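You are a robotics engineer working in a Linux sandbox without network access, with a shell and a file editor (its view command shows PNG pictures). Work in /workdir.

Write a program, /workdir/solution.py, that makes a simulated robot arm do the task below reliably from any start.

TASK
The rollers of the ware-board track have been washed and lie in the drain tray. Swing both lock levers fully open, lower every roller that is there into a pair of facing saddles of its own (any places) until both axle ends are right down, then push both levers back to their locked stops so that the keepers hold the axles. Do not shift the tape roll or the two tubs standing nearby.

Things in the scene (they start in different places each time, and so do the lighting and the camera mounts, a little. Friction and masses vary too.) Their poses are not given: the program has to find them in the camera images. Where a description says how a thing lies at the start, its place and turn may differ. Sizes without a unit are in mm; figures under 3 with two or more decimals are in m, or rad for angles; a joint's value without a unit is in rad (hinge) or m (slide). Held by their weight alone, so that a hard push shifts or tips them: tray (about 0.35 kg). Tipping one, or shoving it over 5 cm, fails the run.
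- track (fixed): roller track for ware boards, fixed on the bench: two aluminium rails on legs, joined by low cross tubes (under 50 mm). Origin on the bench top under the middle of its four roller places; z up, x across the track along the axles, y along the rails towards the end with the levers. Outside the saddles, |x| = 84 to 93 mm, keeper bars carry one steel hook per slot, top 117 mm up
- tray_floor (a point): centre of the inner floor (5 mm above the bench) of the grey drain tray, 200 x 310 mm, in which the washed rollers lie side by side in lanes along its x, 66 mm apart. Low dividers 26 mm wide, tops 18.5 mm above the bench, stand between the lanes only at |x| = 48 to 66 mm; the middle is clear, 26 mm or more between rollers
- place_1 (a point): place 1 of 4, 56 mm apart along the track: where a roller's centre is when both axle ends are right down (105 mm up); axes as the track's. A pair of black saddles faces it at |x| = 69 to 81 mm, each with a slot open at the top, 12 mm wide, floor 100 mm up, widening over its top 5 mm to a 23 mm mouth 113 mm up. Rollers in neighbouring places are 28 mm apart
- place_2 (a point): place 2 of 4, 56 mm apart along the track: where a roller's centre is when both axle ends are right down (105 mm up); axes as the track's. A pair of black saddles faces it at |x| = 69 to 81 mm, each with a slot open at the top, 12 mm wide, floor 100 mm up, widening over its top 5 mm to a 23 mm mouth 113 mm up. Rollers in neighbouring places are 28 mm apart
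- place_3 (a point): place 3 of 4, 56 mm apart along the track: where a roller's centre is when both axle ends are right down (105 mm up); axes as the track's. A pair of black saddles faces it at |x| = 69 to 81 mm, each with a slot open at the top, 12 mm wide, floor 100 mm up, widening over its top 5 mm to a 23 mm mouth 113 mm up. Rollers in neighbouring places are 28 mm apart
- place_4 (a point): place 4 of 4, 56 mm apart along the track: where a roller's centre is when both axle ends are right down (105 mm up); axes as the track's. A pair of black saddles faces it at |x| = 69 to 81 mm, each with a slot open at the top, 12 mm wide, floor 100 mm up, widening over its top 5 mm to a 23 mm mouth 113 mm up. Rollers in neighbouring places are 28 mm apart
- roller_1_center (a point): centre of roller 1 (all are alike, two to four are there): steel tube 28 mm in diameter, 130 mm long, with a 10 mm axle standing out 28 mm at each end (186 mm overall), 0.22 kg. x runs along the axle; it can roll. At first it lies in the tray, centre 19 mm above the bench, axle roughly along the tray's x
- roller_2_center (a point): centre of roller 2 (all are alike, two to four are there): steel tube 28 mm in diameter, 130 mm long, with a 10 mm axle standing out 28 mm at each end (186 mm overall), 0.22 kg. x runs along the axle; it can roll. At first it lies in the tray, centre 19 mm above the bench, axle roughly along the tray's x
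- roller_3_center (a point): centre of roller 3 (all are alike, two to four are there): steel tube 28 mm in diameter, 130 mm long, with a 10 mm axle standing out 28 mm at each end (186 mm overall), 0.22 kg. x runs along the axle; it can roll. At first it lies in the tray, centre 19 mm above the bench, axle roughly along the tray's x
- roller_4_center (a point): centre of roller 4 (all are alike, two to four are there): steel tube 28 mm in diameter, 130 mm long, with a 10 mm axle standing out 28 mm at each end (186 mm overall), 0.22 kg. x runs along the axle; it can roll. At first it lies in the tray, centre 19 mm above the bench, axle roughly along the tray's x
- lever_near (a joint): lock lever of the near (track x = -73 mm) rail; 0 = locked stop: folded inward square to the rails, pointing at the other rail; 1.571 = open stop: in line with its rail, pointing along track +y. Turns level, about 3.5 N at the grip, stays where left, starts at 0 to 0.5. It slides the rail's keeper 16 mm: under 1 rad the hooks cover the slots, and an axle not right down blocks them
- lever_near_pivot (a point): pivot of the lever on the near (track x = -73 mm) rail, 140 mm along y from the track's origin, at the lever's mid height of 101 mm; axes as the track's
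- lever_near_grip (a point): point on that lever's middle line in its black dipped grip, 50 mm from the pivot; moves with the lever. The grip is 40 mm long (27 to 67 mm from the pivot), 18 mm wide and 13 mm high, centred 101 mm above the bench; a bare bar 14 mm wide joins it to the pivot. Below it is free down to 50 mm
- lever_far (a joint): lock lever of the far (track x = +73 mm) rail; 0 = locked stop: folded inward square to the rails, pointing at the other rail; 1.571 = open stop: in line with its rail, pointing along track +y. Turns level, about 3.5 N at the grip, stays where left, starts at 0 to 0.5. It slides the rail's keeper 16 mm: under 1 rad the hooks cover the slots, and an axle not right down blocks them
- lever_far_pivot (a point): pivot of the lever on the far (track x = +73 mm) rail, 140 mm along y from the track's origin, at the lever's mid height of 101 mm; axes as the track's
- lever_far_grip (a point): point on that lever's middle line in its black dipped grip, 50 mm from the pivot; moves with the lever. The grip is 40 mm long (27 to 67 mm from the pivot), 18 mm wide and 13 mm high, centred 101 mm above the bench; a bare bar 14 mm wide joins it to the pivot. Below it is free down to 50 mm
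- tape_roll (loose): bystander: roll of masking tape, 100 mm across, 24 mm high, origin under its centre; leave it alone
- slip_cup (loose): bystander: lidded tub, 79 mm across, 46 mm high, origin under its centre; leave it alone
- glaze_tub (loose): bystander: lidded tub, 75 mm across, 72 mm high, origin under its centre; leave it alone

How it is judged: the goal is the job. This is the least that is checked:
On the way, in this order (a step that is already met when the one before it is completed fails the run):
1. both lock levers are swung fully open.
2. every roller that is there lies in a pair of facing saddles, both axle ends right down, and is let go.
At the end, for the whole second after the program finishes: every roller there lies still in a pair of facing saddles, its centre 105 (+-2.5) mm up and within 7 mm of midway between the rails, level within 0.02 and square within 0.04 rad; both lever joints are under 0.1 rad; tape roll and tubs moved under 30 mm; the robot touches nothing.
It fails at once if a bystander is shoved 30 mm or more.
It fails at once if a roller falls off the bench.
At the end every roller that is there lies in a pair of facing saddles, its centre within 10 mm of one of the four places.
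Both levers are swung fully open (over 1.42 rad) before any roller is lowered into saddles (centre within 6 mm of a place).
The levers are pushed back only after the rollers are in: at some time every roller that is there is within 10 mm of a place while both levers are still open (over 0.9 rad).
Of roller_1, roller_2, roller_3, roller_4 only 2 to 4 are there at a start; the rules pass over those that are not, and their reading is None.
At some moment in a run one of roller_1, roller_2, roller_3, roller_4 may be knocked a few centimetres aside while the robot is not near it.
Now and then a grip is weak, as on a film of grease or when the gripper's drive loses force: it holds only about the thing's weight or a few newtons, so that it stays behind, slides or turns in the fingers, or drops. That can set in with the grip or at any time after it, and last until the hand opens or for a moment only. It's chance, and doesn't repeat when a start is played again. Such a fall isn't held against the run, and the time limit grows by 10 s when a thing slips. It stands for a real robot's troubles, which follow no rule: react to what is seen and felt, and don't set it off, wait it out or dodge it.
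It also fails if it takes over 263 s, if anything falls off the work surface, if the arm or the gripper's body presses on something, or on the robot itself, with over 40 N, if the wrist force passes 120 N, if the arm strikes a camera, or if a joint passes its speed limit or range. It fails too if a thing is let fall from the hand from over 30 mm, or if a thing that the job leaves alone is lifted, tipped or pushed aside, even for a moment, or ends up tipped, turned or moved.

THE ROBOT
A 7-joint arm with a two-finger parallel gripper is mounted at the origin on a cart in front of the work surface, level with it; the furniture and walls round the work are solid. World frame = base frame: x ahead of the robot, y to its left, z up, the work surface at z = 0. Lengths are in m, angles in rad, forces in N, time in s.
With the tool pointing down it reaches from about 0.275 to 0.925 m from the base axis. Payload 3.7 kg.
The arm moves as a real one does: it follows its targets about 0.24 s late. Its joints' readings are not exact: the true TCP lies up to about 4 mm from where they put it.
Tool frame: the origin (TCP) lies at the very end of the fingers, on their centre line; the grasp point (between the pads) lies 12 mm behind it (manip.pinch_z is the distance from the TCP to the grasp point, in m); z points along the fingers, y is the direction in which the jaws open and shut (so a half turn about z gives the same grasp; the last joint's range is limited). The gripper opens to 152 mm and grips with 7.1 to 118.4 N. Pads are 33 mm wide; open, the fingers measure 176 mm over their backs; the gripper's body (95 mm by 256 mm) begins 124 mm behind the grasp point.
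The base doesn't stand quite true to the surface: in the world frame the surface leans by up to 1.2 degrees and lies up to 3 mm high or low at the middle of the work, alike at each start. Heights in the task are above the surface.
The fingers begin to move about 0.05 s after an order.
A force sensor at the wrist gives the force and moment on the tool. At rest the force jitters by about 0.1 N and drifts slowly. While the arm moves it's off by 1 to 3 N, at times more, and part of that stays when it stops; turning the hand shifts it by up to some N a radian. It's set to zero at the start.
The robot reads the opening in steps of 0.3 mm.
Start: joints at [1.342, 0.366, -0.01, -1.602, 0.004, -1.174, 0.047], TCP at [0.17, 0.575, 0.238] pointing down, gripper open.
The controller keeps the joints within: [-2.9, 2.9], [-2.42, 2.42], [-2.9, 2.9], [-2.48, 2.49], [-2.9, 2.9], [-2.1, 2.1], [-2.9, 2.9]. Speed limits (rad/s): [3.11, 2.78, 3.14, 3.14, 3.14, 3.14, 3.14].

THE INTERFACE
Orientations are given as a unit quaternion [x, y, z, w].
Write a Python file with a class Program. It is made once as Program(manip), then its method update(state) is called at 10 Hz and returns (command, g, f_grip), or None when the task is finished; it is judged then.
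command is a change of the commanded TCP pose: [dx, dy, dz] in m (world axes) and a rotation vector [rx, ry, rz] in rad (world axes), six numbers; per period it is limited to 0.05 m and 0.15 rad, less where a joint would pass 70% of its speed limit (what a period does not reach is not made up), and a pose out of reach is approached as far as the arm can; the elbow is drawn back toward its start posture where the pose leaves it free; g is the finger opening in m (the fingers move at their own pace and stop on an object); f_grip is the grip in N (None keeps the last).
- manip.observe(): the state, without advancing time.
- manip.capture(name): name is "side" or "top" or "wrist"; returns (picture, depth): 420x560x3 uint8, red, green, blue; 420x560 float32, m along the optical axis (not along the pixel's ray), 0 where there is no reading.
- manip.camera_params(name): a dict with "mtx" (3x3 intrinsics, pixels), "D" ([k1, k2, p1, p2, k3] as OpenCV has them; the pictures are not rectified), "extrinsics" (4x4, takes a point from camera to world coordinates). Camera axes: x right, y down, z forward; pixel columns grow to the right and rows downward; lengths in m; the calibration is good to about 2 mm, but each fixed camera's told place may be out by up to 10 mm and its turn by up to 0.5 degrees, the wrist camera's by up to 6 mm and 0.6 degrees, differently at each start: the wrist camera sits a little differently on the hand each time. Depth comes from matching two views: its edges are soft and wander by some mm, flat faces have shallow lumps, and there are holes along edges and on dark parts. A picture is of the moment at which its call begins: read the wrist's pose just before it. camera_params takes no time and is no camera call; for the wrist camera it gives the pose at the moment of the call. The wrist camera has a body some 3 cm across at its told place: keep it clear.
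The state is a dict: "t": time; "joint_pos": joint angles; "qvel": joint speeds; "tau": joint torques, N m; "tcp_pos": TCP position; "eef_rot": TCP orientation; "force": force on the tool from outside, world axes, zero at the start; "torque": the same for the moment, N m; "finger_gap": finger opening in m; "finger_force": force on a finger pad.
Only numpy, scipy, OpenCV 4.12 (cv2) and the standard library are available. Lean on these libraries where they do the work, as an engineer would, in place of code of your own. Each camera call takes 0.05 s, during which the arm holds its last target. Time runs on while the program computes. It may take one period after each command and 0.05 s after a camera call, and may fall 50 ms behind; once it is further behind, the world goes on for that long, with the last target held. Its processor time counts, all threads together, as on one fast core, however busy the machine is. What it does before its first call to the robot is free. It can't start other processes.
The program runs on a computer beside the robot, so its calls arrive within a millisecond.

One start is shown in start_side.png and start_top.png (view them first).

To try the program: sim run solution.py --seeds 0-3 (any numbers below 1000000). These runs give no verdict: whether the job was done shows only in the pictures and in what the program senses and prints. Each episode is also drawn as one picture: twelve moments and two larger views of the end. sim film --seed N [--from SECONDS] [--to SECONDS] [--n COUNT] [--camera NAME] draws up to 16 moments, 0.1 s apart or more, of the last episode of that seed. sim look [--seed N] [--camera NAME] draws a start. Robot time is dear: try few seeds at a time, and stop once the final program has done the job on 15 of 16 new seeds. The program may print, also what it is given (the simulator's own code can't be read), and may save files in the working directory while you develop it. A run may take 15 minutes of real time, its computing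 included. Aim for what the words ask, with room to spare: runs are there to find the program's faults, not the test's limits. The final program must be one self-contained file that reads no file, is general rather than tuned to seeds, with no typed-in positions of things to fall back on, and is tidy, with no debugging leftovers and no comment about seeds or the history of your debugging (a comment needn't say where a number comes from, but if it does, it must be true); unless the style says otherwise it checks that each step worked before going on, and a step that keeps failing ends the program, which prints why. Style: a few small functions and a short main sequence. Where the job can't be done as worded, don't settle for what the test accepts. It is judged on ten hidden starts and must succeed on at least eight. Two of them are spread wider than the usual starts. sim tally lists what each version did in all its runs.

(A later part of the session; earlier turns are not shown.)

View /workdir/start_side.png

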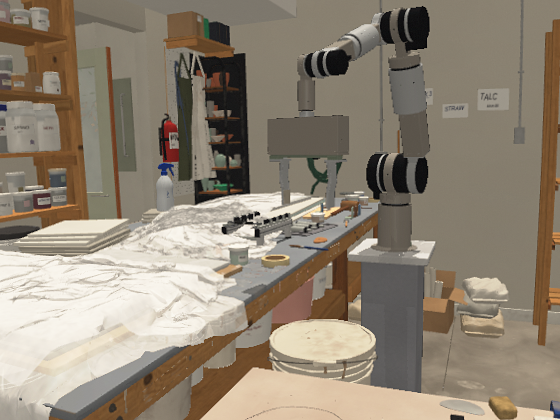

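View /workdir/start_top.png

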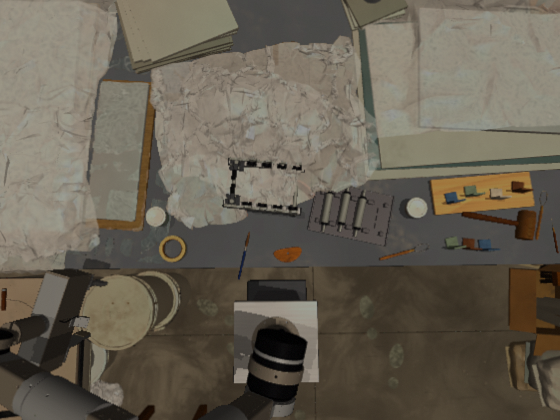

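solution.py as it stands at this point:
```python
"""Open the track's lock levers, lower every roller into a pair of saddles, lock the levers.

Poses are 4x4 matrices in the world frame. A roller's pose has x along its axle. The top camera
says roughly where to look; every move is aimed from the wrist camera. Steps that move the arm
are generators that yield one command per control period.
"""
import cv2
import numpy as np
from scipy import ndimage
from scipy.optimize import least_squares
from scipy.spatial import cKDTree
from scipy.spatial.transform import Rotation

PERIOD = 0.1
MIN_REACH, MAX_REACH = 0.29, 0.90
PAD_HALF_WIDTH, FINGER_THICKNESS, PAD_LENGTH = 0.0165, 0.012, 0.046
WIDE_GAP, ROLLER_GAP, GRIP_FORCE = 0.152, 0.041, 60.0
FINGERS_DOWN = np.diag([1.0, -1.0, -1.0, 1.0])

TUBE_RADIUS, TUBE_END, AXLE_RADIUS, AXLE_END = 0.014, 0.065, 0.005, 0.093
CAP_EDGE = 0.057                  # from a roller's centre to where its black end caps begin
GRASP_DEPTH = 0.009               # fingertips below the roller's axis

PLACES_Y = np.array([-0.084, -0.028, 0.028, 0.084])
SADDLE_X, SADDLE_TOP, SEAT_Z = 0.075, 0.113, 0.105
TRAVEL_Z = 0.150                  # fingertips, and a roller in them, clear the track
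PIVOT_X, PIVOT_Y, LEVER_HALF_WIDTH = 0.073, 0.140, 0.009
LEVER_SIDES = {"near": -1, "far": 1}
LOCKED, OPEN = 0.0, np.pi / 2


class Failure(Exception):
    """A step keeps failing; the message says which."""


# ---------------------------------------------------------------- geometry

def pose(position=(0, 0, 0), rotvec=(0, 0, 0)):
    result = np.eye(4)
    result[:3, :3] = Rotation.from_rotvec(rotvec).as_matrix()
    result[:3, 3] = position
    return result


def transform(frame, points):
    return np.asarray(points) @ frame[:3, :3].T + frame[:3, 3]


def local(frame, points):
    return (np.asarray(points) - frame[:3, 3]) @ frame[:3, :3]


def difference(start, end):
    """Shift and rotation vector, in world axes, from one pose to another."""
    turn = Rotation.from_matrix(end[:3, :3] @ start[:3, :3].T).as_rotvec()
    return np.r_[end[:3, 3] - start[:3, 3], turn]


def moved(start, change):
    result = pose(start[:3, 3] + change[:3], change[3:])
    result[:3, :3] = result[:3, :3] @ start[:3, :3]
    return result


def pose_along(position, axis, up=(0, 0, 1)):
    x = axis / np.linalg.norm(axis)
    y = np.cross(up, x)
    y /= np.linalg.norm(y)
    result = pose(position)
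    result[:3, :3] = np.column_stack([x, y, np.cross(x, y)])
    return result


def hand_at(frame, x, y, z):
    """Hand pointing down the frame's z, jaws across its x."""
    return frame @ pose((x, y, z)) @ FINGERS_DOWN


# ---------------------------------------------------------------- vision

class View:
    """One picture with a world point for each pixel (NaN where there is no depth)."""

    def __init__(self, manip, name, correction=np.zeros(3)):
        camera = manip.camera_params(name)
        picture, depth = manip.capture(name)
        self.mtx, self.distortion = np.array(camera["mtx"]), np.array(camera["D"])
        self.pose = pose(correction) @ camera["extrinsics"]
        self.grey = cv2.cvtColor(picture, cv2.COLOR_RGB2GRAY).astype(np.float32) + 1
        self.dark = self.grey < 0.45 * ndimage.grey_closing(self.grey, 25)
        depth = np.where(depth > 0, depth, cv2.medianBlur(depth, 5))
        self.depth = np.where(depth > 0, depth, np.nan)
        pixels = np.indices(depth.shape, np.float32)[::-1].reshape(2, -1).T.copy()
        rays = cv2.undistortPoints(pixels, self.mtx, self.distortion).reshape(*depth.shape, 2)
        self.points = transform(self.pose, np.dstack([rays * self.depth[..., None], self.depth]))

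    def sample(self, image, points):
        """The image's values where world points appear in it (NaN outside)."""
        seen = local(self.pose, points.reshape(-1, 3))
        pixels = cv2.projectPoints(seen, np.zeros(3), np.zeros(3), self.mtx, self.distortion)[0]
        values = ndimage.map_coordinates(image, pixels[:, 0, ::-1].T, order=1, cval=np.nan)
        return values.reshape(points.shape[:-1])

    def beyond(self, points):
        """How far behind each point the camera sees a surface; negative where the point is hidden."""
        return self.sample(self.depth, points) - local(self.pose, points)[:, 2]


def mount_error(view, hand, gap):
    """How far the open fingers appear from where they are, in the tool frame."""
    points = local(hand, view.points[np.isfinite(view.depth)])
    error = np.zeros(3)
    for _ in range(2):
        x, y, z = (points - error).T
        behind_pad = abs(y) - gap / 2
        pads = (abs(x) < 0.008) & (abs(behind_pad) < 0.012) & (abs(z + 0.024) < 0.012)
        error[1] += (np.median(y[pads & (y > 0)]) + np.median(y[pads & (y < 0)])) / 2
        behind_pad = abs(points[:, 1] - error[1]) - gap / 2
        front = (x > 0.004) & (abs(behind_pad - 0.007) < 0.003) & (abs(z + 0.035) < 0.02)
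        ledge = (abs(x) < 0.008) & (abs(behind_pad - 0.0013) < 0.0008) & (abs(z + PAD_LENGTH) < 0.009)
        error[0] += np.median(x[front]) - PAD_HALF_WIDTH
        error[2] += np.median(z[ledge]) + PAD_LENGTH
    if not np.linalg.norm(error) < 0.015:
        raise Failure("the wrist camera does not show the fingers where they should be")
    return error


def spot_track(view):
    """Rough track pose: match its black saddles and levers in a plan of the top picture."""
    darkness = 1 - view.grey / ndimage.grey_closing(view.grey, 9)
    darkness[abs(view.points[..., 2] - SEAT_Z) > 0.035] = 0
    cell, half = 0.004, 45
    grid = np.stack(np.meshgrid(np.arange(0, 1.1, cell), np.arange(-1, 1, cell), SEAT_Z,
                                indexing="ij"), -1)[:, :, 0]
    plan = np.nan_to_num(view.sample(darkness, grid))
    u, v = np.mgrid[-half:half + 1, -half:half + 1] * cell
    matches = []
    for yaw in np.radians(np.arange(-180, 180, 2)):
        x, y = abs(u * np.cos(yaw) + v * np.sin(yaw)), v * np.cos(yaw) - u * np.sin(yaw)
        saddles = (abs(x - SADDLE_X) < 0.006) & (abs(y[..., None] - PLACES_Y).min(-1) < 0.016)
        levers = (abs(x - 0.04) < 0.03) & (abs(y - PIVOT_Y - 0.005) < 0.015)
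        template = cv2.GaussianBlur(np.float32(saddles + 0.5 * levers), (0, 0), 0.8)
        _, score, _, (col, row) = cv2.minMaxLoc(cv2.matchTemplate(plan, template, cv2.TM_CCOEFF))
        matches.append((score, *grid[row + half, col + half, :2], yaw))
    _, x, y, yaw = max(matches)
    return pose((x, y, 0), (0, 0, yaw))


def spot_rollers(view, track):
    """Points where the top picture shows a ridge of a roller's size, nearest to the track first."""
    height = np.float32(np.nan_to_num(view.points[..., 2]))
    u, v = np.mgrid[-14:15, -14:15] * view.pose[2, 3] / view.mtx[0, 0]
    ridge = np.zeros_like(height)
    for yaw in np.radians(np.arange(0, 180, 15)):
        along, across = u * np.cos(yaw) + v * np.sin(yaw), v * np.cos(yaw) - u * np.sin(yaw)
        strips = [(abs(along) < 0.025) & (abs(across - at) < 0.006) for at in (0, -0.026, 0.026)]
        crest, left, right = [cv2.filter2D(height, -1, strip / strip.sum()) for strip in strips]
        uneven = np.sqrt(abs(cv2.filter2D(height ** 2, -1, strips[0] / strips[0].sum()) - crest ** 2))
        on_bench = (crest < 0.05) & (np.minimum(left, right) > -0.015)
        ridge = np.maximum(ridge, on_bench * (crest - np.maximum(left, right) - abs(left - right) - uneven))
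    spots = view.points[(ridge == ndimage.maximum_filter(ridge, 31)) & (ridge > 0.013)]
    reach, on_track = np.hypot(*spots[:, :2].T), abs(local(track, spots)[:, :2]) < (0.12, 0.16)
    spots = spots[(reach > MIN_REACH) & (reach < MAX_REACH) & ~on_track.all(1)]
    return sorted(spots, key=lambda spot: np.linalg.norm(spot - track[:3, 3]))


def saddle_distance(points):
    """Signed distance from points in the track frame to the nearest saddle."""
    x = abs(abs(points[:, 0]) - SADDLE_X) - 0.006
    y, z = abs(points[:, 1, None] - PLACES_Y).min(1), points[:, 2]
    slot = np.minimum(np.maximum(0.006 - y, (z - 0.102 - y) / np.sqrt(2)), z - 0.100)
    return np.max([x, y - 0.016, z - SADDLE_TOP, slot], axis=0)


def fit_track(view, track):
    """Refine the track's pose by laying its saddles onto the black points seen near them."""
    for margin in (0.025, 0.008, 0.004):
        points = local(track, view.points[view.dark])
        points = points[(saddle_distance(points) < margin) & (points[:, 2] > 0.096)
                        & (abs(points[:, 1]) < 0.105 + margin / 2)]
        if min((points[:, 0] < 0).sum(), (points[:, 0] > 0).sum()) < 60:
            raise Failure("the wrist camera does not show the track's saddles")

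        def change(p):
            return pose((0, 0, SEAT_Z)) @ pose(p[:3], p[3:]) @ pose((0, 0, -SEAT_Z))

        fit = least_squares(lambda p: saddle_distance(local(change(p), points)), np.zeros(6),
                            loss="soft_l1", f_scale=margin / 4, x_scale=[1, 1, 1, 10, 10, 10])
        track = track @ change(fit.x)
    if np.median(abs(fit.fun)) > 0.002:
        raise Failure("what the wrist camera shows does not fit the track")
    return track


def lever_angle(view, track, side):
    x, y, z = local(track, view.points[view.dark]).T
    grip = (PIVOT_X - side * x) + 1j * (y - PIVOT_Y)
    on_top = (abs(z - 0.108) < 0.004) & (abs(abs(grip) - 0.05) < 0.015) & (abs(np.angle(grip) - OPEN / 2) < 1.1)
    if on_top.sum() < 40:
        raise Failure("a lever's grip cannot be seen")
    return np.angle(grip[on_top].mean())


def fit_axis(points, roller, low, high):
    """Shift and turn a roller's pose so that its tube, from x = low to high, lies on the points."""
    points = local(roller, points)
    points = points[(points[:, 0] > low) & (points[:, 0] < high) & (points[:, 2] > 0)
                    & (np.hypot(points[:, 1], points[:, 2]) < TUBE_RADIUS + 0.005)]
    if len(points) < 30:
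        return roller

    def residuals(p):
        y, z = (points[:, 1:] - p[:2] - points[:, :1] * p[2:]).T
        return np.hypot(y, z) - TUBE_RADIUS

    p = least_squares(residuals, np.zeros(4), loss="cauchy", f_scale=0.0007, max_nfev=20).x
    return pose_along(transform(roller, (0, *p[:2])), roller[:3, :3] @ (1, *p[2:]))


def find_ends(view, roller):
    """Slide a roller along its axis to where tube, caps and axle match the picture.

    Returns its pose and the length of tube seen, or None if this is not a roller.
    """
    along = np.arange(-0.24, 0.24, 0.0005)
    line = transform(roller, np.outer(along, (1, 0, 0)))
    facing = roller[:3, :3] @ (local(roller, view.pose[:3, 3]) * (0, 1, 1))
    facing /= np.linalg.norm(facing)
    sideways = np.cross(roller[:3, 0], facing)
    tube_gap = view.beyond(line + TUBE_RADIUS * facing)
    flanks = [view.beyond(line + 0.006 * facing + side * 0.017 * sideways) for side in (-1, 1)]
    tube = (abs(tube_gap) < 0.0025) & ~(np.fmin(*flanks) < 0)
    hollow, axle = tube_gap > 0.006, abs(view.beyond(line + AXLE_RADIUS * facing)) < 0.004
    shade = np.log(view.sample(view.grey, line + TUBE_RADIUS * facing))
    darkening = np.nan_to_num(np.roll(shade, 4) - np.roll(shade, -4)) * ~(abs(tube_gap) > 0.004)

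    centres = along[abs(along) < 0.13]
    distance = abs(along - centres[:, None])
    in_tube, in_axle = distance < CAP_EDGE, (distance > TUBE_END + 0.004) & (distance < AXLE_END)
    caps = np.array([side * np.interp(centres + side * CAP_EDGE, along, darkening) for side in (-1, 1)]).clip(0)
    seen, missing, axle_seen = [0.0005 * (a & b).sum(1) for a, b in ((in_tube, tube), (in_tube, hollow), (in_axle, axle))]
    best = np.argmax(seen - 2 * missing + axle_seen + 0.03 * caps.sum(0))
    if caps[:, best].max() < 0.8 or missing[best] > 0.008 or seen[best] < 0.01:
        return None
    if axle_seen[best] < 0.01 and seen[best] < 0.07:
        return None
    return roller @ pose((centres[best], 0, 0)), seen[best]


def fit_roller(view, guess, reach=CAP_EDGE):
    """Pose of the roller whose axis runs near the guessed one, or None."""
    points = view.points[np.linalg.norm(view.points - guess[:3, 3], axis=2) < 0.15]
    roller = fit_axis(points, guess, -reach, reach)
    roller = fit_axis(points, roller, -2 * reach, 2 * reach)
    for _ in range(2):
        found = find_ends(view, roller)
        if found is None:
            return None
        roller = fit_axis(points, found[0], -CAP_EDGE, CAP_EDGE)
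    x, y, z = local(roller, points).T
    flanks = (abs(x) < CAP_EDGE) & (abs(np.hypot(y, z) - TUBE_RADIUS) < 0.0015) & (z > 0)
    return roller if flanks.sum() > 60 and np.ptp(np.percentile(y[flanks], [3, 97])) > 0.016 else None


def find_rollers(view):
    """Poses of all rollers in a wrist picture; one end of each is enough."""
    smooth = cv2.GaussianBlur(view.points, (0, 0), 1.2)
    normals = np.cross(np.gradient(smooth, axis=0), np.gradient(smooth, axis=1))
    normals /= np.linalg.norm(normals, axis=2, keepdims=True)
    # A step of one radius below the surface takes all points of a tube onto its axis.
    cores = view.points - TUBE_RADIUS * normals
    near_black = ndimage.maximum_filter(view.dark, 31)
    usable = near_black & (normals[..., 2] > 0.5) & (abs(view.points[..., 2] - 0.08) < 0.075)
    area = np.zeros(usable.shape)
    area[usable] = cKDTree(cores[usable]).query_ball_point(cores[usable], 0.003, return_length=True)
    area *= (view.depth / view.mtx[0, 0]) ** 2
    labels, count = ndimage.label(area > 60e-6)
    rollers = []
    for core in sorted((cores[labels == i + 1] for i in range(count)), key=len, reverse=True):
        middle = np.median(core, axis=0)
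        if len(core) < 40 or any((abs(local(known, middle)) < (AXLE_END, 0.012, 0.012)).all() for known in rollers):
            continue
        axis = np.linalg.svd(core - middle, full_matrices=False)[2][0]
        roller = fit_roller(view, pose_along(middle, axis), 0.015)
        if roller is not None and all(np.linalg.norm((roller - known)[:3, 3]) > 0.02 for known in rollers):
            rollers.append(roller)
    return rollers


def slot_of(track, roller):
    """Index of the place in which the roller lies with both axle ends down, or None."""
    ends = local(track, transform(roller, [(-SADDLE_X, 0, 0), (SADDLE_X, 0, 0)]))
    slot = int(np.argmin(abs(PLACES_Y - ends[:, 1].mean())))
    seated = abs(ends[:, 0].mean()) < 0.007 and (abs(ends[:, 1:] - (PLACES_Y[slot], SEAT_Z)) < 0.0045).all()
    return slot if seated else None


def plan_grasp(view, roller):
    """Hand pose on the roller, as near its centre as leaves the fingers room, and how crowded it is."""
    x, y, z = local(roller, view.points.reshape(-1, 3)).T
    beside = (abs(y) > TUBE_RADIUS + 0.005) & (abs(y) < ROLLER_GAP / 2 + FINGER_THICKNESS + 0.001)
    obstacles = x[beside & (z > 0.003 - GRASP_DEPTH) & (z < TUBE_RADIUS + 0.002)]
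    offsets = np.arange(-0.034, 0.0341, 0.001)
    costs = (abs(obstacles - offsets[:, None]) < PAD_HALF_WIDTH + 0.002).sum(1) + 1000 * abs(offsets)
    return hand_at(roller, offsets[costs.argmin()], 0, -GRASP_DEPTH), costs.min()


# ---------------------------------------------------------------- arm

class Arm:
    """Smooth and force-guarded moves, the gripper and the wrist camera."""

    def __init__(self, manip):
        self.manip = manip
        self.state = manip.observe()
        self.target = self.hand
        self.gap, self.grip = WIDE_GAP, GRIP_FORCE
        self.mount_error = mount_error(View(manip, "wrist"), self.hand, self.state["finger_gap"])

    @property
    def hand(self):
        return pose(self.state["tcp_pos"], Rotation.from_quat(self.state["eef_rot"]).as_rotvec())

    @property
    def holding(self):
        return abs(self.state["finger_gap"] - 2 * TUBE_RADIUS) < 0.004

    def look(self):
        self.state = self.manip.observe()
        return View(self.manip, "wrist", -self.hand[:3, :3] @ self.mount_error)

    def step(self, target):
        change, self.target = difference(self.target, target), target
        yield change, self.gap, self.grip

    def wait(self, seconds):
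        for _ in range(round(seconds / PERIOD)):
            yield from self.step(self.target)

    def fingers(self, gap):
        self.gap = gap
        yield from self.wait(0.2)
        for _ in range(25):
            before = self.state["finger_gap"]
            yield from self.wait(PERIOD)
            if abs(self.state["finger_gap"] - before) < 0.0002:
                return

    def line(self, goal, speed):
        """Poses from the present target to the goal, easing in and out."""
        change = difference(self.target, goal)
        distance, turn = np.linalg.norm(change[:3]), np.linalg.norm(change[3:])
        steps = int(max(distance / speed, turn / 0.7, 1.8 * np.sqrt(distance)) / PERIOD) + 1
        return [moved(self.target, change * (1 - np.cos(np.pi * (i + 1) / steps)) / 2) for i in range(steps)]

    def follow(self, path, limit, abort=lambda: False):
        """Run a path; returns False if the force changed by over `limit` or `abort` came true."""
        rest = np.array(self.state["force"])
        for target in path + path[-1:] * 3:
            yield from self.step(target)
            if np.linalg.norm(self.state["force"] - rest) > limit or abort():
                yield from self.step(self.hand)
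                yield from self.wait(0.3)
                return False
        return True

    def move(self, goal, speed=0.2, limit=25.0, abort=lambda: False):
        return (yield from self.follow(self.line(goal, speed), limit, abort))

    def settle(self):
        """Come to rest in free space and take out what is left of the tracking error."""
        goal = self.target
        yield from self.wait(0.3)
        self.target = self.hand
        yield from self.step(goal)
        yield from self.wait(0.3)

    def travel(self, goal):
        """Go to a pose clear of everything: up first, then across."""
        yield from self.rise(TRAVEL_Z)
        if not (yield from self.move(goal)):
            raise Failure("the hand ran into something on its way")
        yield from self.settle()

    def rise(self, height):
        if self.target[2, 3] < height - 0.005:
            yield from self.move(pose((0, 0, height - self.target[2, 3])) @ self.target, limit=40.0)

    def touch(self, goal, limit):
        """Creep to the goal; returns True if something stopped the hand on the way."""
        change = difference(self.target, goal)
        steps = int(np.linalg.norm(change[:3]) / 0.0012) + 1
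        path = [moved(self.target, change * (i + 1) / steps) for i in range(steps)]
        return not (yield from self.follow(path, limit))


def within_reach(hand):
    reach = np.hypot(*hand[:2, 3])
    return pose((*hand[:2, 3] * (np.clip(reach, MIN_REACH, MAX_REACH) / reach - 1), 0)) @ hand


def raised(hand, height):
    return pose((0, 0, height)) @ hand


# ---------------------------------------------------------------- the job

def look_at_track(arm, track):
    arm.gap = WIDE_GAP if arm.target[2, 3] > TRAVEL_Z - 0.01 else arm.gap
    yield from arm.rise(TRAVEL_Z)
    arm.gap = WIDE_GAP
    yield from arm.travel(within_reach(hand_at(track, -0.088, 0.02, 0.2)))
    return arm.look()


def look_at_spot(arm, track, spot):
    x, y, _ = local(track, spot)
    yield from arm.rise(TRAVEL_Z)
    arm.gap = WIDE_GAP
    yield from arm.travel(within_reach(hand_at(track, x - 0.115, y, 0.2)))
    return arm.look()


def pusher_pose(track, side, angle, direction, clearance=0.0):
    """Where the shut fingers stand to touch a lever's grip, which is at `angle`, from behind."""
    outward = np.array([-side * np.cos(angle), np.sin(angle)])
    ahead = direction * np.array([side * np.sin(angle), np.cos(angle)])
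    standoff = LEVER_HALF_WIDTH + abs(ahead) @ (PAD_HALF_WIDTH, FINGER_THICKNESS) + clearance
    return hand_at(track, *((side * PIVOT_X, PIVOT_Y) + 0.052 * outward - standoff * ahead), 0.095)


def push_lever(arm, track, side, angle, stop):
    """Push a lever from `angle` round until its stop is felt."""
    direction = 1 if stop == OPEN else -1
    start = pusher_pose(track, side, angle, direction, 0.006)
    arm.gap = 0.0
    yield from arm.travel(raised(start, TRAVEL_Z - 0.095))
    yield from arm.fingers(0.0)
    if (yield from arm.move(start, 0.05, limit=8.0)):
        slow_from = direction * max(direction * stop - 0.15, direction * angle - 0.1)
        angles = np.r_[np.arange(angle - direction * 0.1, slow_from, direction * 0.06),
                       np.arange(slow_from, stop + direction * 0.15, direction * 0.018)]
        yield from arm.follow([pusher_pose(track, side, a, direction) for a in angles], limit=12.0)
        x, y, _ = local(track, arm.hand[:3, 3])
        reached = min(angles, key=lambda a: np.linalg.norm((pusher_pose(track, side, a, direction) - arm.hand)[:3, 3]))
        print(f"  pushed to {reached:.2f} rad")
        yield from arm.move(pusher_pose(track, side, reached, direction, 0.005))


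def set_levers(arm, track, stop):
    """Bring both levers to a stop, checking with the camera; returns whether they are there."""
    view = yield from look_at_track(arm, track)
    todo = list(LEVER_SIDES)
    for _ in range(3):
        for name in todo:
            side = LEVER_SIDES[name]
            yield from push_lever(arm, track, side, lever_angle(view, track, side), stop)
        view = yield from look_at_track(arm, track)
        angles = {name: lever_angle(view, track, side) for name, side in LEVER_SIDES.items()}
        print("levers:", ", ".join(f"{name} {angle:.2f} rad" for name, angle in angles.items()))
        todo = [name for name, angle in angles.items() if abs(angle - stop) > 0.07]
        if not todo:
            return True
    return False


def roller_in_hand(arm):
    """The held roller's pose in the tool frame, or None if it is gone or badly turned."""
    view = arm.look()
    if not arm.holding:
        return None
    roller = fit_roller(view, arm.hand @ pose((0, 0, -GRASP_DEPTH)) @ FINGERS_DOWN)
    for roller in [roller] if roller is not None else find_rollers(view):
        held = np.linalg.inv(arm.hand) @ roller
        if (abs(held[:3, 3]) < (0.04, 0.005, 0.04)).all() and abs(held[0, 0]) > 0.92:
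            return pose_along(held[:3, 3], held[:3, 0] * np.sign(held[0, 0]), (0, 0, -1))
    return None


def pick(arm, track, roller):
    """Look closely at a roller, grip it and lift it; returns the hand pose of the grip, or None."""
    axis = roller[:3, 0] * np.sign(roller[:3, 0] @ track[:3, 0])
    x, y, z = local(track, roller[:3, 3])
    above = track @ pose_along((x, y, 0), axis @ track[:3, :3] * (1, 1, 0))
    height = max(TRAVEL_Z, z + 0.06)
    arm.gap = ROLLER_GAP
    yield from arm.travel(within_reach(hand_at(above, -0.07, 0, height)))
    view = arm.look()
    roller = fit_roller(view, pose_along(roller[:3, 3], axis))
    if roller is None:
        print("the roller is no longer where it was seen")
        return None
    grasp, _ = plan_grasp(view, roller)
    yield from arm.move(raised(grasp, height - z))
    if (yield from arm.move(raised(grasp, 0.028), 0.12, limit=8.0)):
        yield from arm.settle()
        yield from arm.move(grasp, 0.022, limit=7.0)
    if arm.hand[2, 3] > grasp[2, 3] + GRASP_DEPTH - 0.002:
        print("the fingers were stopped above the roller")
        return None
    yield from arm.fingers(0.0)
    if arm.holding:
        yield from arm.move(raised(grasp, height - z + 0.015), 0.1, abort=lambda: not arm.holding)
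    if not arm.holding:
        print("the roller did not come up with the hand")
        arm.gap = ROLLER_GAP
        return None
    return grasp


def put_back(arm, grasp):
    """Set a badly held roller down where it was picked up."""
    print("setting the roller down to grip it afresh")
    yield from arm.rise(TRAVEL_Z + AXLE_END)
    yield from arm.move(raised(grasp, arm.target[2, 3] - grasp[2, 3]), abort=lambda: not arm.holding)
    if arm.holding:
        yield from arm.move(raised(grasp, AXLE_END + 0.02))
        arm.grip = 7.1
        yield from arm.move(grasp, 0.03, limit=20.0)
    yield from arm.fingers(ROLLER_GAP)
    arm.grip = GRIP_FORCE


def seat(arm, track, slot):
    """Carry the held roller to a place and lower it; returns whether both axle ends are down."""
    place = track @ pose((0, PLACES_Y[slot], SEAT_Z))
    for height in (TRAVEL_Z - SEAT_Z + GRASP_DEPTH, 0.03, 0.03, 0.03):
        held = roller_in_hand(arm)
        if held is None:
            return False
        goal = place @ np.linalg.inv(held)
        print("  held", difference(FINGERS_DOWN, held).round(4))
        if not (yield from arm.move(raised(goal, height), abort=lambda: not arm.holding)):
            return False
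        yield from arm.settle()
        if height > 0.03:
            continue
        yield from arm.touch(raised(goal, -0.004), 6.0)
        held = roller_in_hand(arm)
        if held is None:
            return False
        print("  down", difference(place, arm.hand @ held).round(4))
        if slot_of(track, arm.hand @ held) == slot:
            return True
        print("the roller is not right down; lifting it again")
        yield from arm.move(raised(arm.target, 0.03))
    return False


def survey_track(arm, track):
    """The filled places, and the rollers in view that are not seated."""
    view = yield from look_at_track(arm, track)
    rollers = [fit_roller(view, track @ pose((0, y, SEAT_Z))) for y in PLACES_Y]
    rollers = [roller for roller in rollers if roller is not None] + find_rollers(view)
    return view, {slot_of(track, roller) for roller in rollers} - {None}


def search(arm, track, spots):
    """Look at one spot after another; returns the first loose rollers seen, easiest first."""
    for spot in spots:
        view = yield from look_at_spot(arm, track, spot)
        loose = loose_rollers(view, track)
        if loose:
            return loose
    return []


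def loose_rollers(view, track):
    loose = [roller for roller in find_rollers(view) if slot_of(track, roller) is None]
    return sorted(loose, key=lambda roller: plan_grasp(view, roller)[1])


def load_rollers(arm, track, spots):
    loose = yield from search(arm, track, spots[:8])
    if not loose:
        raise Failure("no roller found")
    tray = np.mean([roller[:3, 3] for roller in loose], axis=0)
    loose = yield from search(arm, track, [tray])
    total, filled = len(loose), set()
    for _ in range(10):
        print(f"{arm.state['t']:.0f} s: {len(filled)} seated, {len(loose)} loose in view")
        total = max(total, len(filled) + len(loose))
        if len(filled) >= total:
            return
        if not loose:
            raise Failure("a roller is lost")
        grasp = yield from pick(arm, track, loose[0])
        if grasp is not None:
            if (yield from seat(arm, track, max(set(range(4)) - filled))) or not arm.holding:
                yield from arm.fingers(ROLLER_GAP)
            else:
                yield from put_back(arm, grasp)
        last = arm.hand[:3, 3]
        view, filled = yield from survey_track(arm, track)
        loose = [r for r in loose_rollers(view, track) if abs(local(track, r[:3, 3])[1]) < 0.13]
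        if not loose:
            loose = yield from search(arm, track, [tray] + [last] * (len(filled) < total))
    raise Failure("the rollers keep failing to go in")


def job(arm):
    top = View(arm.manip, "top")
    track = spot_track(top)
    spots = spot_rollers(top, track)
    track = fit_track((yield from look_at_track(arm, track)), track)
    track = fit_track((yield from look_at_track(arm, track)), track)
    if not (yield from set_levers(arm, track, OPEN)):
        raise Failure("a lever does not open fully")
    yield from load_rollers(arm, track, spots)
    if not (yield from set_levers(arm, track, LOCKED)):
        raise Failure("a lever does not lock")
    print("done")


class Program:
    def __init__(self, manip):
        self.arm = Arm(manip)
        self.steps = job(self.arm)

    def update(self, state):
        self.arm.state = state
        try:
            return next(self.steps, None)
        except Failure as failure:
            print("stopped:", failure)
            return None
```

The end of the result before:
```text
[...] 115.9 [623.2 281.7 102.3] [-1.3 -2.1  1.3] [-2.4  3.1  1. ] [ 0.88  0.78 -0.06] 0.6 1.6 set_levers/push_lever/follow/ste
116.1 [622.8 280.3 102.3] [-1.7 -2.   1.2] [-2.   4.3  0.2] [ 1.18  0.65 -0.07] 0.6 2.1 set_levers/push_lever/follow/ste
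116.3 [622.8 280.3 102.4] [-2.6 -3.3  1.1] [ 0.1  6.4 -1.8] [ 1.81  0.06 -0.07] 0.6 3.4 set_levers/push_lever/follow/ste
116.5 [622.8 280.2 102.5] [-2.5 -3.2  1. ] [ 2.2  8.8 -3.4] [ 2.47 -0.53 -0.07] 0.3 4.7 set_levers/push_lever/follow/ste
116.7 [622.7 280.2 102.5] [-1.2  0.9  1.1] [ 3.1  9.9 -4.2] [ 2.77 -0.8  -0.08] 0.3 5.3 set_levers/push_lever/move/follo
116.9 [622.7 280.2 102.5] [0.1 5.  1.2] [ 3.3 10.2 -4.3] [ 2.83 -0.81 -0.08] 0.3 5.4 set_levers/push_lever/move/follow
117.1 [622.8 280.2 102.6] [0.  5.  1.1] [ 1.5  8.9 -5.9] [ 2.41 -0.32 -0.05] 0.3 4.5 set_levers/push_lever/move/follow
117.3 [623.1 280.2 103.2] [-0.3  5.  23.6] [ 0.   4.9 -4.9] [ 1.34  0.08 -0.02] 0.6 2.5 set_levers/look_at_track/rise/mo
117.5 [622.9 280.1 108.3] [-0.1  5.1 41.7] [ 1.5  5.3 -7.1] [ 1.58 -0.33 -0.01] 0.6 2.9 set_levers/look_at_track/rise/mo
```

```bash
cd /workdir; python3 - <<'E'
s=open('solution.py').read()
s=s[:s.index('# ---------------------------------------------------------------- arm')]
s=s.replace('''def find_rollers(view):
    """Poses of all rollers in a wrist picture; one end of each is enough."""
''','''def tube_candidates(view):
    """Poses along the patches, close to something black, that are curved like a roller's tube."""
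''')
a=s.index("    rollers = []\n    for core in"); b=s.index("def slot_of")
s=s[:a]+'''    patches = sorted((cores[labels == i + 1] for i in range(count)), key=len, reverse=True)
    return [pose_along(np.median(patch, axis=0), np.linalg.eigh(np.cov(patch.T))[1][:, -1])
            for patch in patches if len(patch) >= 40]


def find_rollers(view, expected=()):
    """Poses of all rollers in a wrist picture, trying the expected poses first."""
    rollers = []
    guesses = [(guess, CAP_EDGE) for guess in expected] + [(guess, 0.015) for guess in tube_candidates(view)]
    for guess, reach in guesses:
        if not any(inside(known, guess[:3, 3]) for known in rollers):
            roller = fit_roller(view, guess, reach)
            if roller is not None and not any(inside(known, roller[:3, 3]) for known in rollers):
                rollers.append(roller)
    return rollers


def inside(roller, point):
    return (abs(local(roller, point)) < (AXLE_END, TUBE_RADIUS, TUBE_RADIUS)).all()


'''+s[b:]
s=s.replace('''def hand_at(frame''','''def raised(frame, height):
    return pose((0, 0, height)) @ frame


def within_reach(hand):
    reach = np.hypot(*hand[:2, 3])
    return pose((*hand[:2, 3] * (np.clip(reach, MIN_REACH, MAX_REACH) / reach - 1), 0)) @ hand


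def hand_at(frame''')
a=s.index("        if min((points[:, 0] < 0)"); b=s.index("def lever_angle")
s=s[:a]+'''        if len(points) < 300:
            raise Failure("the wrist camera does not show the track's saddles")

        def change(p):
            return pose((0, 0, SEAT_Z)) @ pose(p[:3], p[3:]) @ pose((0, 0, -SEAT_Z))

        def residuals(p):
            lean = (track @ change(p))[2, :2]     # kept small if only one rail shows
            return np.r_[saddle_distance(local(change(p), points)), np.repeat(0.05 * lean, 100)]

        fit = least_squares(residuals, np.zeros(6), loss="soft_l1", f_scale=margin / 4,
                            x_scale=[1, 1, 1, 10, 10, 10])
        track = track @ change(fit.x)
    if np.median(abs(fit.fun)) > 0.002:
        raise Failure("what the wrist camera shows does not fit the track")
    return track


'''+s[b:]
s+='''# ---------------------------------------------------------------- arm

class Arm:
    """Smooth, force-guarded moves, the gripper and the wrist camera."""

    def __init__(self, manip):
        self.manip = manip
        self.state = manip.observe()
        self.home = self.target = self.hand
        self.gap, self.grip = WIDE_GAP, GRIP_FORCE
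        self.mount_error = np.zeros(3)

    @property
    def hand(self):
        return pose(self.state["tcp_pos"], Rotation.from_quat(self.state["eef_rot"]).as_rotvec())

    def empty(self):
        return abs(self.state["finger_gap"] - 2 * TUBE_RADIUS) > 0.004

    def look(self):
        self.state = self.manip.observe()
        return View(self.manip, "wrist", -self.hand[:3, :3] @ self.mount_error)

    def step(self, target):
        change, self.target = difference(self.target, target), target
        yield change, self.gap, self.grip

    def wait_until(self, done, seconds):
        for _ in range(round(seconds / PERIOD)):
            if done():
                return
            yield from self.step(self.target)

    def fingers(self, gap):
        """Set the opening and wait until the fingers have stopped."""
        self.gap = gap
        gaps = []
        while len(gaps) < 3 or (abs(gaps[-1] - gaps[-2]) > 0.0002 and len(gaps) < 25):
            yield from self.step(self.target)
            gaps.append(self.state["finger_gap"])

    def follow(self, path, limit, abort=lambda: False):
        """Run a path; stops and returns False if the force changes by `limit` or `abort` comes true."""
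        rest = np.array(self.state["force"])
        for target in path + path[-1:] * 3:
            yield from self.step(target)
            if np.linalg.norm(self.state["force"] - rest) > limit or abort():
                for target in [self.hand] * 4:
                    yield from self.step(target)
                return False
        return True

    def move(self, goal, speed=0.2, limit=25.0, abort=lambda: False):
        """Follow a straight line, easing in and out."""
        change = difference(self.target, goal)
        distance, turn = np.linalg.norm(change[:3]), np.linalg.norm(change[3:])
        steps = int(max(distance / speed, turn / 0.7, 3.5 * np.sqrt(distance)) / PERIOD) + 1
        shares = (1 - np.cos(np.linspace(0, np.pi, steps + 1)[1:])) / 2
        return (yield from self.follow([moved(self.target, share * change) for share in shares], limit, abort))

    def settle(self):
        """Wait for the hand to catch up with its target."""
        yield from self.wait_until(lambda: np.linalg.norm((self.target - self.hand)[:3, 3]) < 0.001
                                   and np.linalg.norm(self.state["qvel"]) < 0.015, 1.2)

    def rise(self, height):
        if self.target[2, 3] < height - 0.005:
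            yield from self.move(raised(self.target, height - self.target[2, 3]), limit=40.0)

    def travel(self, goal, gap):
        """Take the empty hand up, then across to a pose clear of everything."""
        yield from self.rise(TRAVEL_Z)
        self.gap = gap
        if not (yield from self.move(within_reach(goal))):
            raise Failure("the hand ran into something on its way")
        yield from self.settle()
        yield from self.wait_until(lambda: abs(self.state["finger_gap"] - gap) < 0.002, 1.5)


def look_at_track(arm, track):
    yield from arm.travel(hand_at(track, -0.088, 0.02, 0.2), WIDE_GAP)
    return arm.look()


# ---------------------------------------------------------------- levers

def pusher_pose(track, side, angle, direction, clearance=0.0):
    """Where the shut fingers stand behind the grip of a lever that is at `angle`."""
    outward = np.array([-side * np.cos(angle), np.sin(angle)])
    ahead = direction * np.array([side * np.sin(angle), np.cos(angle)])
    standoff = LEVER_HALF_WIDTH + abs(ahead) @ (PAD_HALF_WIDTH, FINGER_THICKNESS) + clearance
    return hand_at(track, *((side * PIVOT_X, PIVOT_Y) + PUSH_RADIUS * outward - standoff * ahead), PUSH_Z)


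def push_lever(arm, track, side, angle, stop):
    """Push a lever round from `angle` until resistance is felt, slowly near its stop."""
    direction = 1 if stop == OPEN else -1
    start = pusher_pose(track, side, angle, direction, clearance=0.006)
    yield from arm.travel(raised(start, TRAVEL_Z - PUSH_Z), 0.0)
    if not (yield from arm.move(start, 0.05, limit=8.0)):
        return
    to_go = np.r_[np.arange(abs(stop - angle) + 0.1, 0.15, -0.06), np.arange(0.15, -0.25, -0.018)]
    angles = stop - direction * to_go
    path = [pusher_pose(track, side, a, direction) for a in angles]
    yield from arm.follow(path, limit=11.0)
    reached = angles[np.argmin([np.linalg.norm((target - arm.hand)[:3, 3]) for target in path])]
    yield from arm.move(pusher_pose(track, side, reached, direction, clearance=0.01))
    yield from arm.settle()


def set_levers(arm, track, stop):
    """Bring both levers to a stop; returns whether the camera sees them there."""
    for pushes_left in (3, 2, 1, 0):
        view = yield from look_at_track(arm, track)
        angles = {side: lever_angle(view, track, side) for side in (NEAR, FAR)}
        print(f"levers at {angles[NEAR]:.2f} and {angles[FAR]:.2f} rad")
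        short = [side for side in angles if abs(angles[side] - stop) > 0.06]
        if not short or not pushes_left:
            return not short
        for side in short:
            yield from push_lever(arm, track, side, angles[side], stop)


# ---------------------------------------------------------------- rollers

def place_pose(track, slot):
    return track @ pose((0, PLACES_Y[slot], SEAT_Z))


def inspect_track(arm, track):
    """The filled places, and the rollers seen from there that are not seated, highest first."""
    view = yield from look_at_track(arm, track)
    rollers = find_rollers(view, [place_pose(track, slot) for slot in range(len(PLACES_Y))])
    loose = [roller for roller in rollers if slot_of(track, roller) is None]
    return {slot_of(track, roller) for roller in rollers} - {None}, sorted(loose, key=lambda r: -r[2, 3])


def search(arm, track, spots):
    """Look at one spot after another; returns the first rollers seen lying low, least crowded first."""
    for spot in spots:
        x, y, _ = local(track, spot)
        yield from arm.travel(hand_at(track, x - 0.115, y, 0.2), WIDE_GAP)
        view = arm.look()
        rollers = [roller for roller in find_rollers(view) if roller[2, 3] < LYING_LOW]
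        if rollers:
            return sorted(rollers, key=lambda roller: plan_grasp(view, roller)[1])
    return []


def search_bench(arm, track):
    """Clear the top camera's view and follow up what it shows."""
    yield from arm.travel(arm.home, WIDE_GAP)
    return (yield from search(arm, track, spot_rollers(View(arm.manip, "top"), track)))


def held_roller(arm):
    """The pose in the tool frame of the roller between the fingers; None if it is not seen there."""
    view = arm.look()
    for roller in find_rollers(view, [arm.hand @ pose((0, 0, -GRASP_DEPTH)) @ FINGERS_DOWN]):
        held = np.linalg.inv(arm.hand) @ roller
        if not arm.empty() and (abs(held[:3, 3]) < (0.04, 0.005, 0.04)).all() and abs(held[0, 0]) > 0.92:
            return pose_along(held[:3, 3], held[:3, 0] * np.sign(held[0, 0]), (0, 0, -1))
    return None


def pick(arm, track, roller):
    """Look closely at a roller, grip it and lift it; returns the hand pose of the grip, or None."""
    axis = roller[:3, 0] * np.sign(roller[:3, 0] @ track[:3, 0])
    x, y, z = local(track, roller[:3, 3])
    below = track @ pose_along((x, y, 0), axis @ track[:3, :3] * (1, 1, 0))
    lift = max(TRAVEL_Z - z, 0.045) + GRASP_DEPTH
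    yield from arm.travel(hand_at(below, -0.07, 0, z + lift), ROLLER_GAP)
    view = arm.look()
    roller = fit_roller(view, pose_along(roller[:3, 3], axis))
    if roller is None:
        print("the roller is no longer where it was seen")
        return None
    grasp, _ = plan_grasp(view, roller)
    yield from arm.move(raised(grasp, lift))
    if (yield from arm.move(raised(grasp, 0.03), 0.12, limit=8.0)):
        yield from arm.settle()
        yield from arm.move(grasp, 0.022, limit=7.0)
    if arm.hand[2, 3] > grasp[2, 3] + GRASP_DEPTH - 0.003:
        print("the fingers were stopped above the roller")
        return None
    yield from arm.fingers(0.0)
    if not arm.empty() and (yield from arm.move(raised(grasp, lift), 0.08, abort=arm.empty)):
        return grasp
    print("the roller did not come up with the hand")
    yield from put_back(arm, grasp)
    return None


def put_back(arm, grasp):
    """Set the roller down below the hand, where it was picked up, and let go."""
    if not arm.empty():
        arm.grip = LIGHT_GRIP                     # lets a tilted roller swing level as it lands
        yield from arm.move(grasp, 0.04, limit=20.0, abort=arm.empty)
    yield from arm.fingers(ROLLER_GAP)
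    arm.grip = GRIP_FORCE


def seat(arm, track, slot):
    """Carry the held roller to a place and lower it; returns whether both axle ends are down."""
    place, held = place_pose(track, slot), held_roller(arm)
    if held is None:
        return False
    print("  held", difference(FINGERS_DOWN, held).round(4))
    above = raised(place @ np.linalg.inv(held), TRAVEL_Z - SEAT_Z + GRASP_DEPTH)
    if not (yield from arm.move(above, 0.15, abort=arm.empty)):
        return False
    for nudge in (0, 0.0025, -0.0025):
        yield from arm.settle()
        held = held_roller(arm)
        if held is None:
            return False
        print("  held", difference(FINGERS_DOWN, held).round(4))
        goal = place @ pose((nudge, 0, 0)) @ np.linalg.inv(held)
        if (yield from arm.move(raised(goal, 0.027), 0.04, limit=8.0, abort=arm.empty)):
            yield from arm.settle()
            yield from arm.move(raised(goal, -0.004), 0.011, limit=6.0, abort=arm.empty)
        seen = held_roller(arm)
        print("  down", seen is not None and difference(place, arm.hand @ seen).round(4))
        if arm.empty():
            return False
        if slot_of(track, arm.hand @ (held if seen is None else seen)) == slot:
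            return True
        print("the roller is not right down; lifting it again")
        yield from arm.move(above, 0.05, abort=arm.empty)
    return False


def transfer(arm, track, roller, slot):
    """One try at taking a roller to a place; the hand is empty afterwards."""
    grasp = yield from pick(arm, track, roller)
    if grasp is None:
        return
    if (yield from seat(arm, track, slot)):
        yield from arm.fingers(ROLLER_GAP)
        return
    print("the roller has dropped" if arm.empty() else "setting the roller down to grip it afresh")
    if not arm.empty():
        yield from arm.rise(TRAVEL_Z + AXLE_END)  # it may be hanging from the fingers
        yield from arm.move(raised(grasp, arm.target[2, 3] - grasp[2, 3]), 0.15, abort=arm.empty)
    yield from put_back(arm, grasp)


def find_tray(arm, track, spots):
    """The middle of the rollers in the tray."""
    rollers = yield from search(arm, track, spots)
    if not rollers:
        raise Failure("no roller found")
    return np.mean([roller[:3, 3] for roller in rollers], axis=0)


def load_rollers(arm, track, tray):
    """Seat rollers until all that have been seen are in; returns the filled places."""
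    total = 0
    for _ in range(12):
        last_seen = arm.hand[:3, 3]
        filled, loose = yield from inspect_track(arm, track)
        if not loose or loose[0][2, 3] < LYING_LOW:
            loose = (yield from search(arm, track, [tray])) or loose
        total = min(max(total, len(filled) + len(loose)), len(PLACES_Y))
        print(f"{arm.state['t']:.0f} s: {len(filled)} of {total} rollers seated")
        if len(filled) == total:
            return filled
        loose = loose or (yield from search(arm, track, [last_seen])) or (yield from search_bench(arm, track))
        if not loose:
            raise Failure("a roller is missing and cannot be found")
        yield from transfer(arm, track, loose[0], max(set(range(len(PLACES_Y))) - filled))
    raise Failure("the rollers keep failing to go in")


# ---------------------------------------------------------------- the job

def job(arm):
    arm.mount_error = mount_error(arm.look(), arm.hand, arm.state["finger_gap"])
    top = View(arm.manip, "top")
    track = spot_track(top)
    for _ in range(2):
        track = fit_track((yield from look_at_track(arm, track)), track)
    tray = yield from find_tray(arm, track, spot_rollers(top, track))
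    for _ in range(2):
        if not (yield from set_levers(arm, track, OPEN)):
            raise Failure("a lever does not open fully")
        filled = yield from load_rollers(arm, track, tray)
        locked = yield from set_levers(arm, track, LOCKED)
        if locked and (yield from inspect_track(arm, track))[0] == filled:
            print(f"done: {len(filled)} rollers seated and locked in")
            return
    raise Failure("the levers do not lock over seated rollers")


class Program:
    def __init__(self, manip):
        self.arm = Arm(manip)
        self.steps = job(self.arm)

    def update(self, state):
        self.arm.state = state
        try:
            return next(self.steps, None)
        except Failure as failure:
            print("stopped:", failure)
            return None
'''
s=s.replace('''WIDE_GAP, ROLLER_GAP, GRIP_FORCE = 0.152, 0.041, 60.0
''','''WIDE_GAP, ROLLER_GAP = 0.152, 0.041
GRIP_FORCE, LIGHT_GRIP = 60.0, 15.0
''').replace('''LEVER_SIDES = {"near": -1, "far": 1}
''','''PUSH_RADIUS, PUSH_Z = 0.052, 0.095    # where the fingertips meet a lever's grip
NEAR, FAR = -1, 1
''').replace('''PIVOT_X, PIVOT_Y, LEVER''','''LYING_LOW = 0.07                  # a roller above this is on the track

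PIVOT_X, PIVOT_Y, LEVER''')
s=s.replace("    return sorted(spots, key=lambda spot: np.linalg.norm(spot - track[:3, 3]))","    return sorted(spots, key=lambda spot: np.linalg.norm(spot - track[:3, 3]))[:6]")
open('solution.py','w').write(s)
E
cat > dev.sh <<'E'
#!/bin/bash
for s in "$@"; do ( (cat solution.py; sed "s/TAG/$s/" ${HOOK:-hook.py}) > dev_$s.py; sim run dev_$s.py --seeds $s > d/out_$s.txt 2>&1; rm dev_$s.py ) & done; wait; for s in "$@"; do cat d/out_$s.txt; done
E
time ./dev.sh 8 190 31 151
```

```text
seed 8: ran (131.57 s, 3.92 s of it while the program computed)
  peaks (forces smoothed over 0.04 s; joint_speed as a share of its limit): {'wrist_N': 23.11, 'joint_speed': 0.38}
  printed:
    levers at 0.16 and 0.17 rad
    levers at 1.55 and 1.55 rad
    46 s: 0 of 2 rollers seated
      held [-0.0015  0.0003 -0.0073  0.     -0.0042  0.0001]
      held [-0.0025  0.0004 -0.0073 -0.     -0.0034 -0.0002]
      down [ 0.0002  0.0006 -0.0007 -0.001   0.0028 -0.0042]
    74 s: 1 of 2 rollers seated
      held [ 0.0175  0.     -0.0081 -0.     -0.0053 -0.0034]
      held [ 0.0175  0.0001 -0.0081 -0.     -0.0052 -0.0036]
      down [ 0.0002  0.0004 -0.0009 -0.0003  0.0009  0.0017]
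    102 s: 2 of 2 rollers seated
    levers at 1.55 and 1.55 rad
    levers at -0.04 and -0.03 rad
    done: 2 rollers seated and locked in
seed 8 drawn, picture: /workdir/pics/film_24_8.png
1 run
seed 190: stopped at 155.07 s: the program stopped with an error, or used up its computing time (155.07 s, 6.83 s of it while the program computed)
  peaks (forces smoothed over 0.04 s; joint_speed as a share of its limit): {'wrist_N': 15.32, 'joint_speed': 0.23}
  printed:
    Traceback (most recent call last):
      File "/workdir/dev_190.py", line 659, in update
        if r is None: pickle.dump((s.m.caps,s.log,s.arm.mount_error),open('d/run_190.pkl','wb'))
                      ~~~~~~~~~~~^^^^^^^^^^^^^^^^^^^^^^^^^^^^^^^^^^^^^^^^^^^^^^^^^^^^^^^^^^^^^^^
    OSError: [Errno 27] File too large
    levers at 0.40 and 0.26 rad
    levers at 1.56 and 1.54 rad
    40 s: 0 of 3 rollers seated
    the roller is no longer where it was seen
    50 s: 0 of 3 rollers seated
    the roller is no longer where it was seen
    59 s: 0 of 3 rollers seated
    the roller is no longer where it was seen
    69 s: 0 of 3 rollers seated
    the roller is no longer where it was seen
    79 s: 0 of 3 rollers seated
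    the roller is no longer where it was seen
    90 s: 0 of 3 rollers seated
    the roller is no longer where it was seen
    101 s: 0 of 3 rollers seated
    the roller is no longer where it was seen
    111 s: 0 of 3 rollers seated
    the roller is no longer where it was seen
    121 s: 0 of 3 rollers seated
    the roller is no longer where it was seen
    132 s: 0 of 3 rollers seated
    the roller is no longer where it was seen
    142 s: 0 of 3 rollers seated
    the roller is no longer where it was seen
    152 s: 0 of 3 rollers seated
    the roller is no longer where it was seen
    stopped: the rollers keep failing to go in
seed 190 drawn, picture: /workdir/pics/film_27_190.png
1 run
seed 31: ran (153.82 s, 5.42 s of it while the program computed)
  peaks (forces smoothed over 0.04 s; joint_speed as a share of its limit): {'wrist_N': 15.93, 'joint_speed': 0.2}
  printed:
    levers at 0.03 and 0.33 rad
    levers at 1.55 and 1.55 rad
    43 s: 0 of 3 rollers seated
      held [-0.002  -0.0001 -0.0077 -0.      0.0006  0.009 ]
      held [-0.002  -0.0002 -0.0077  0.     -0.0007  0.0085]
      down [ 0.0002  0.0009 -0.0004 -0.0001  0.0003 -0.0021]
    72 s: 1 of 3 rollers seated
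      held [-0.0015 -0.0001 -0.0076  0.     -0.0013  0.0098]
      held [-0.0015  0.0001 -0.0076 -0.      0.0004  0.0033]
      down [ 0.0004  0.0007 -0.0008  0.0001  0.0017 -0.0021]
    100 s: 2 of 3 rollers seated
      held [ 0.0005 -0.     -0.0076 -0.      0.0002  0.0057]
      held [ 0.0005 -0.     -0.0077  0.     -0.0009  0.0056]
      down [ 0.0011  0.0003 -0.0012 -0.0005 -0.0004  0.0034]
    125 s: 3 of 3 rollers seated
    levers at 1.55 and 1.55 rad
    levers at -0.04 and -0.02 rad
    done: 3 rollers seated and locked in
seed 31 drawn, picture: /workdir/pics/film_26_31.png
1 run
seed 151: ran (244.65 s, 2.8 s of it while the program computed)
  peaks (forces smoothed over 0.04 s; joint_speed as a share of its limit): {'wrist_N': 16.32, 'joint_speed': 0.39}
  printed:
    levers at 0.30 and 0.02 rad
    levers at 1.56 and 1.55 rad
    48 s: 0 of 2 rollers seated
      held [-0.001  -0.0005 -0.0075 -0.      0.0001  0.0015]
      held [-0.0015 -0.0004 -0.0074 -0.      0.0018  0.0058]
      down [ 0.0007  0.0006 -0.0012 -0.0008  0.0007  0.    ]
    78 s: 1 of 2 rollers seated
      held [ 0.02   -0.0004 -0.0075 -0.     -0.003  -0.0016]
      held [ 0.0195 -0.0004 -0.0075  0.     -0.0008  0.0013]
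      down [ 0.0012  0.0005 -0.001  -0.0008  0.001   0.0004]
    107 s: 2 of 2 rollers seated
    levers at 1.55 and 1.54 rad
    levers at -0.10 and -0.03 rad
    levers at -0.07 and -0.03 rad
    levers at -0.08 and -0.03 rad
    levers at -0.10 and -0.02 rad
    levers at 0.08 and 1.54 rad
    levers at 1.56 and 1.54 rad
    194 s: 2 of 2 rollers seated
    levers at 1.55 and 1.54 rad
    levers at -0.08 and -0.03 rad
    levers at -0.07 and -0.03 rad
    levers at -0.09 and -0.02 rad
    stopped: the levers do not lock over seated rollers
seed 151 drawn, picture: /workdir/pics/film_25_151.png
1 run

real	3m4.071s
user	0m0.130s
sys	0m0.023s
```

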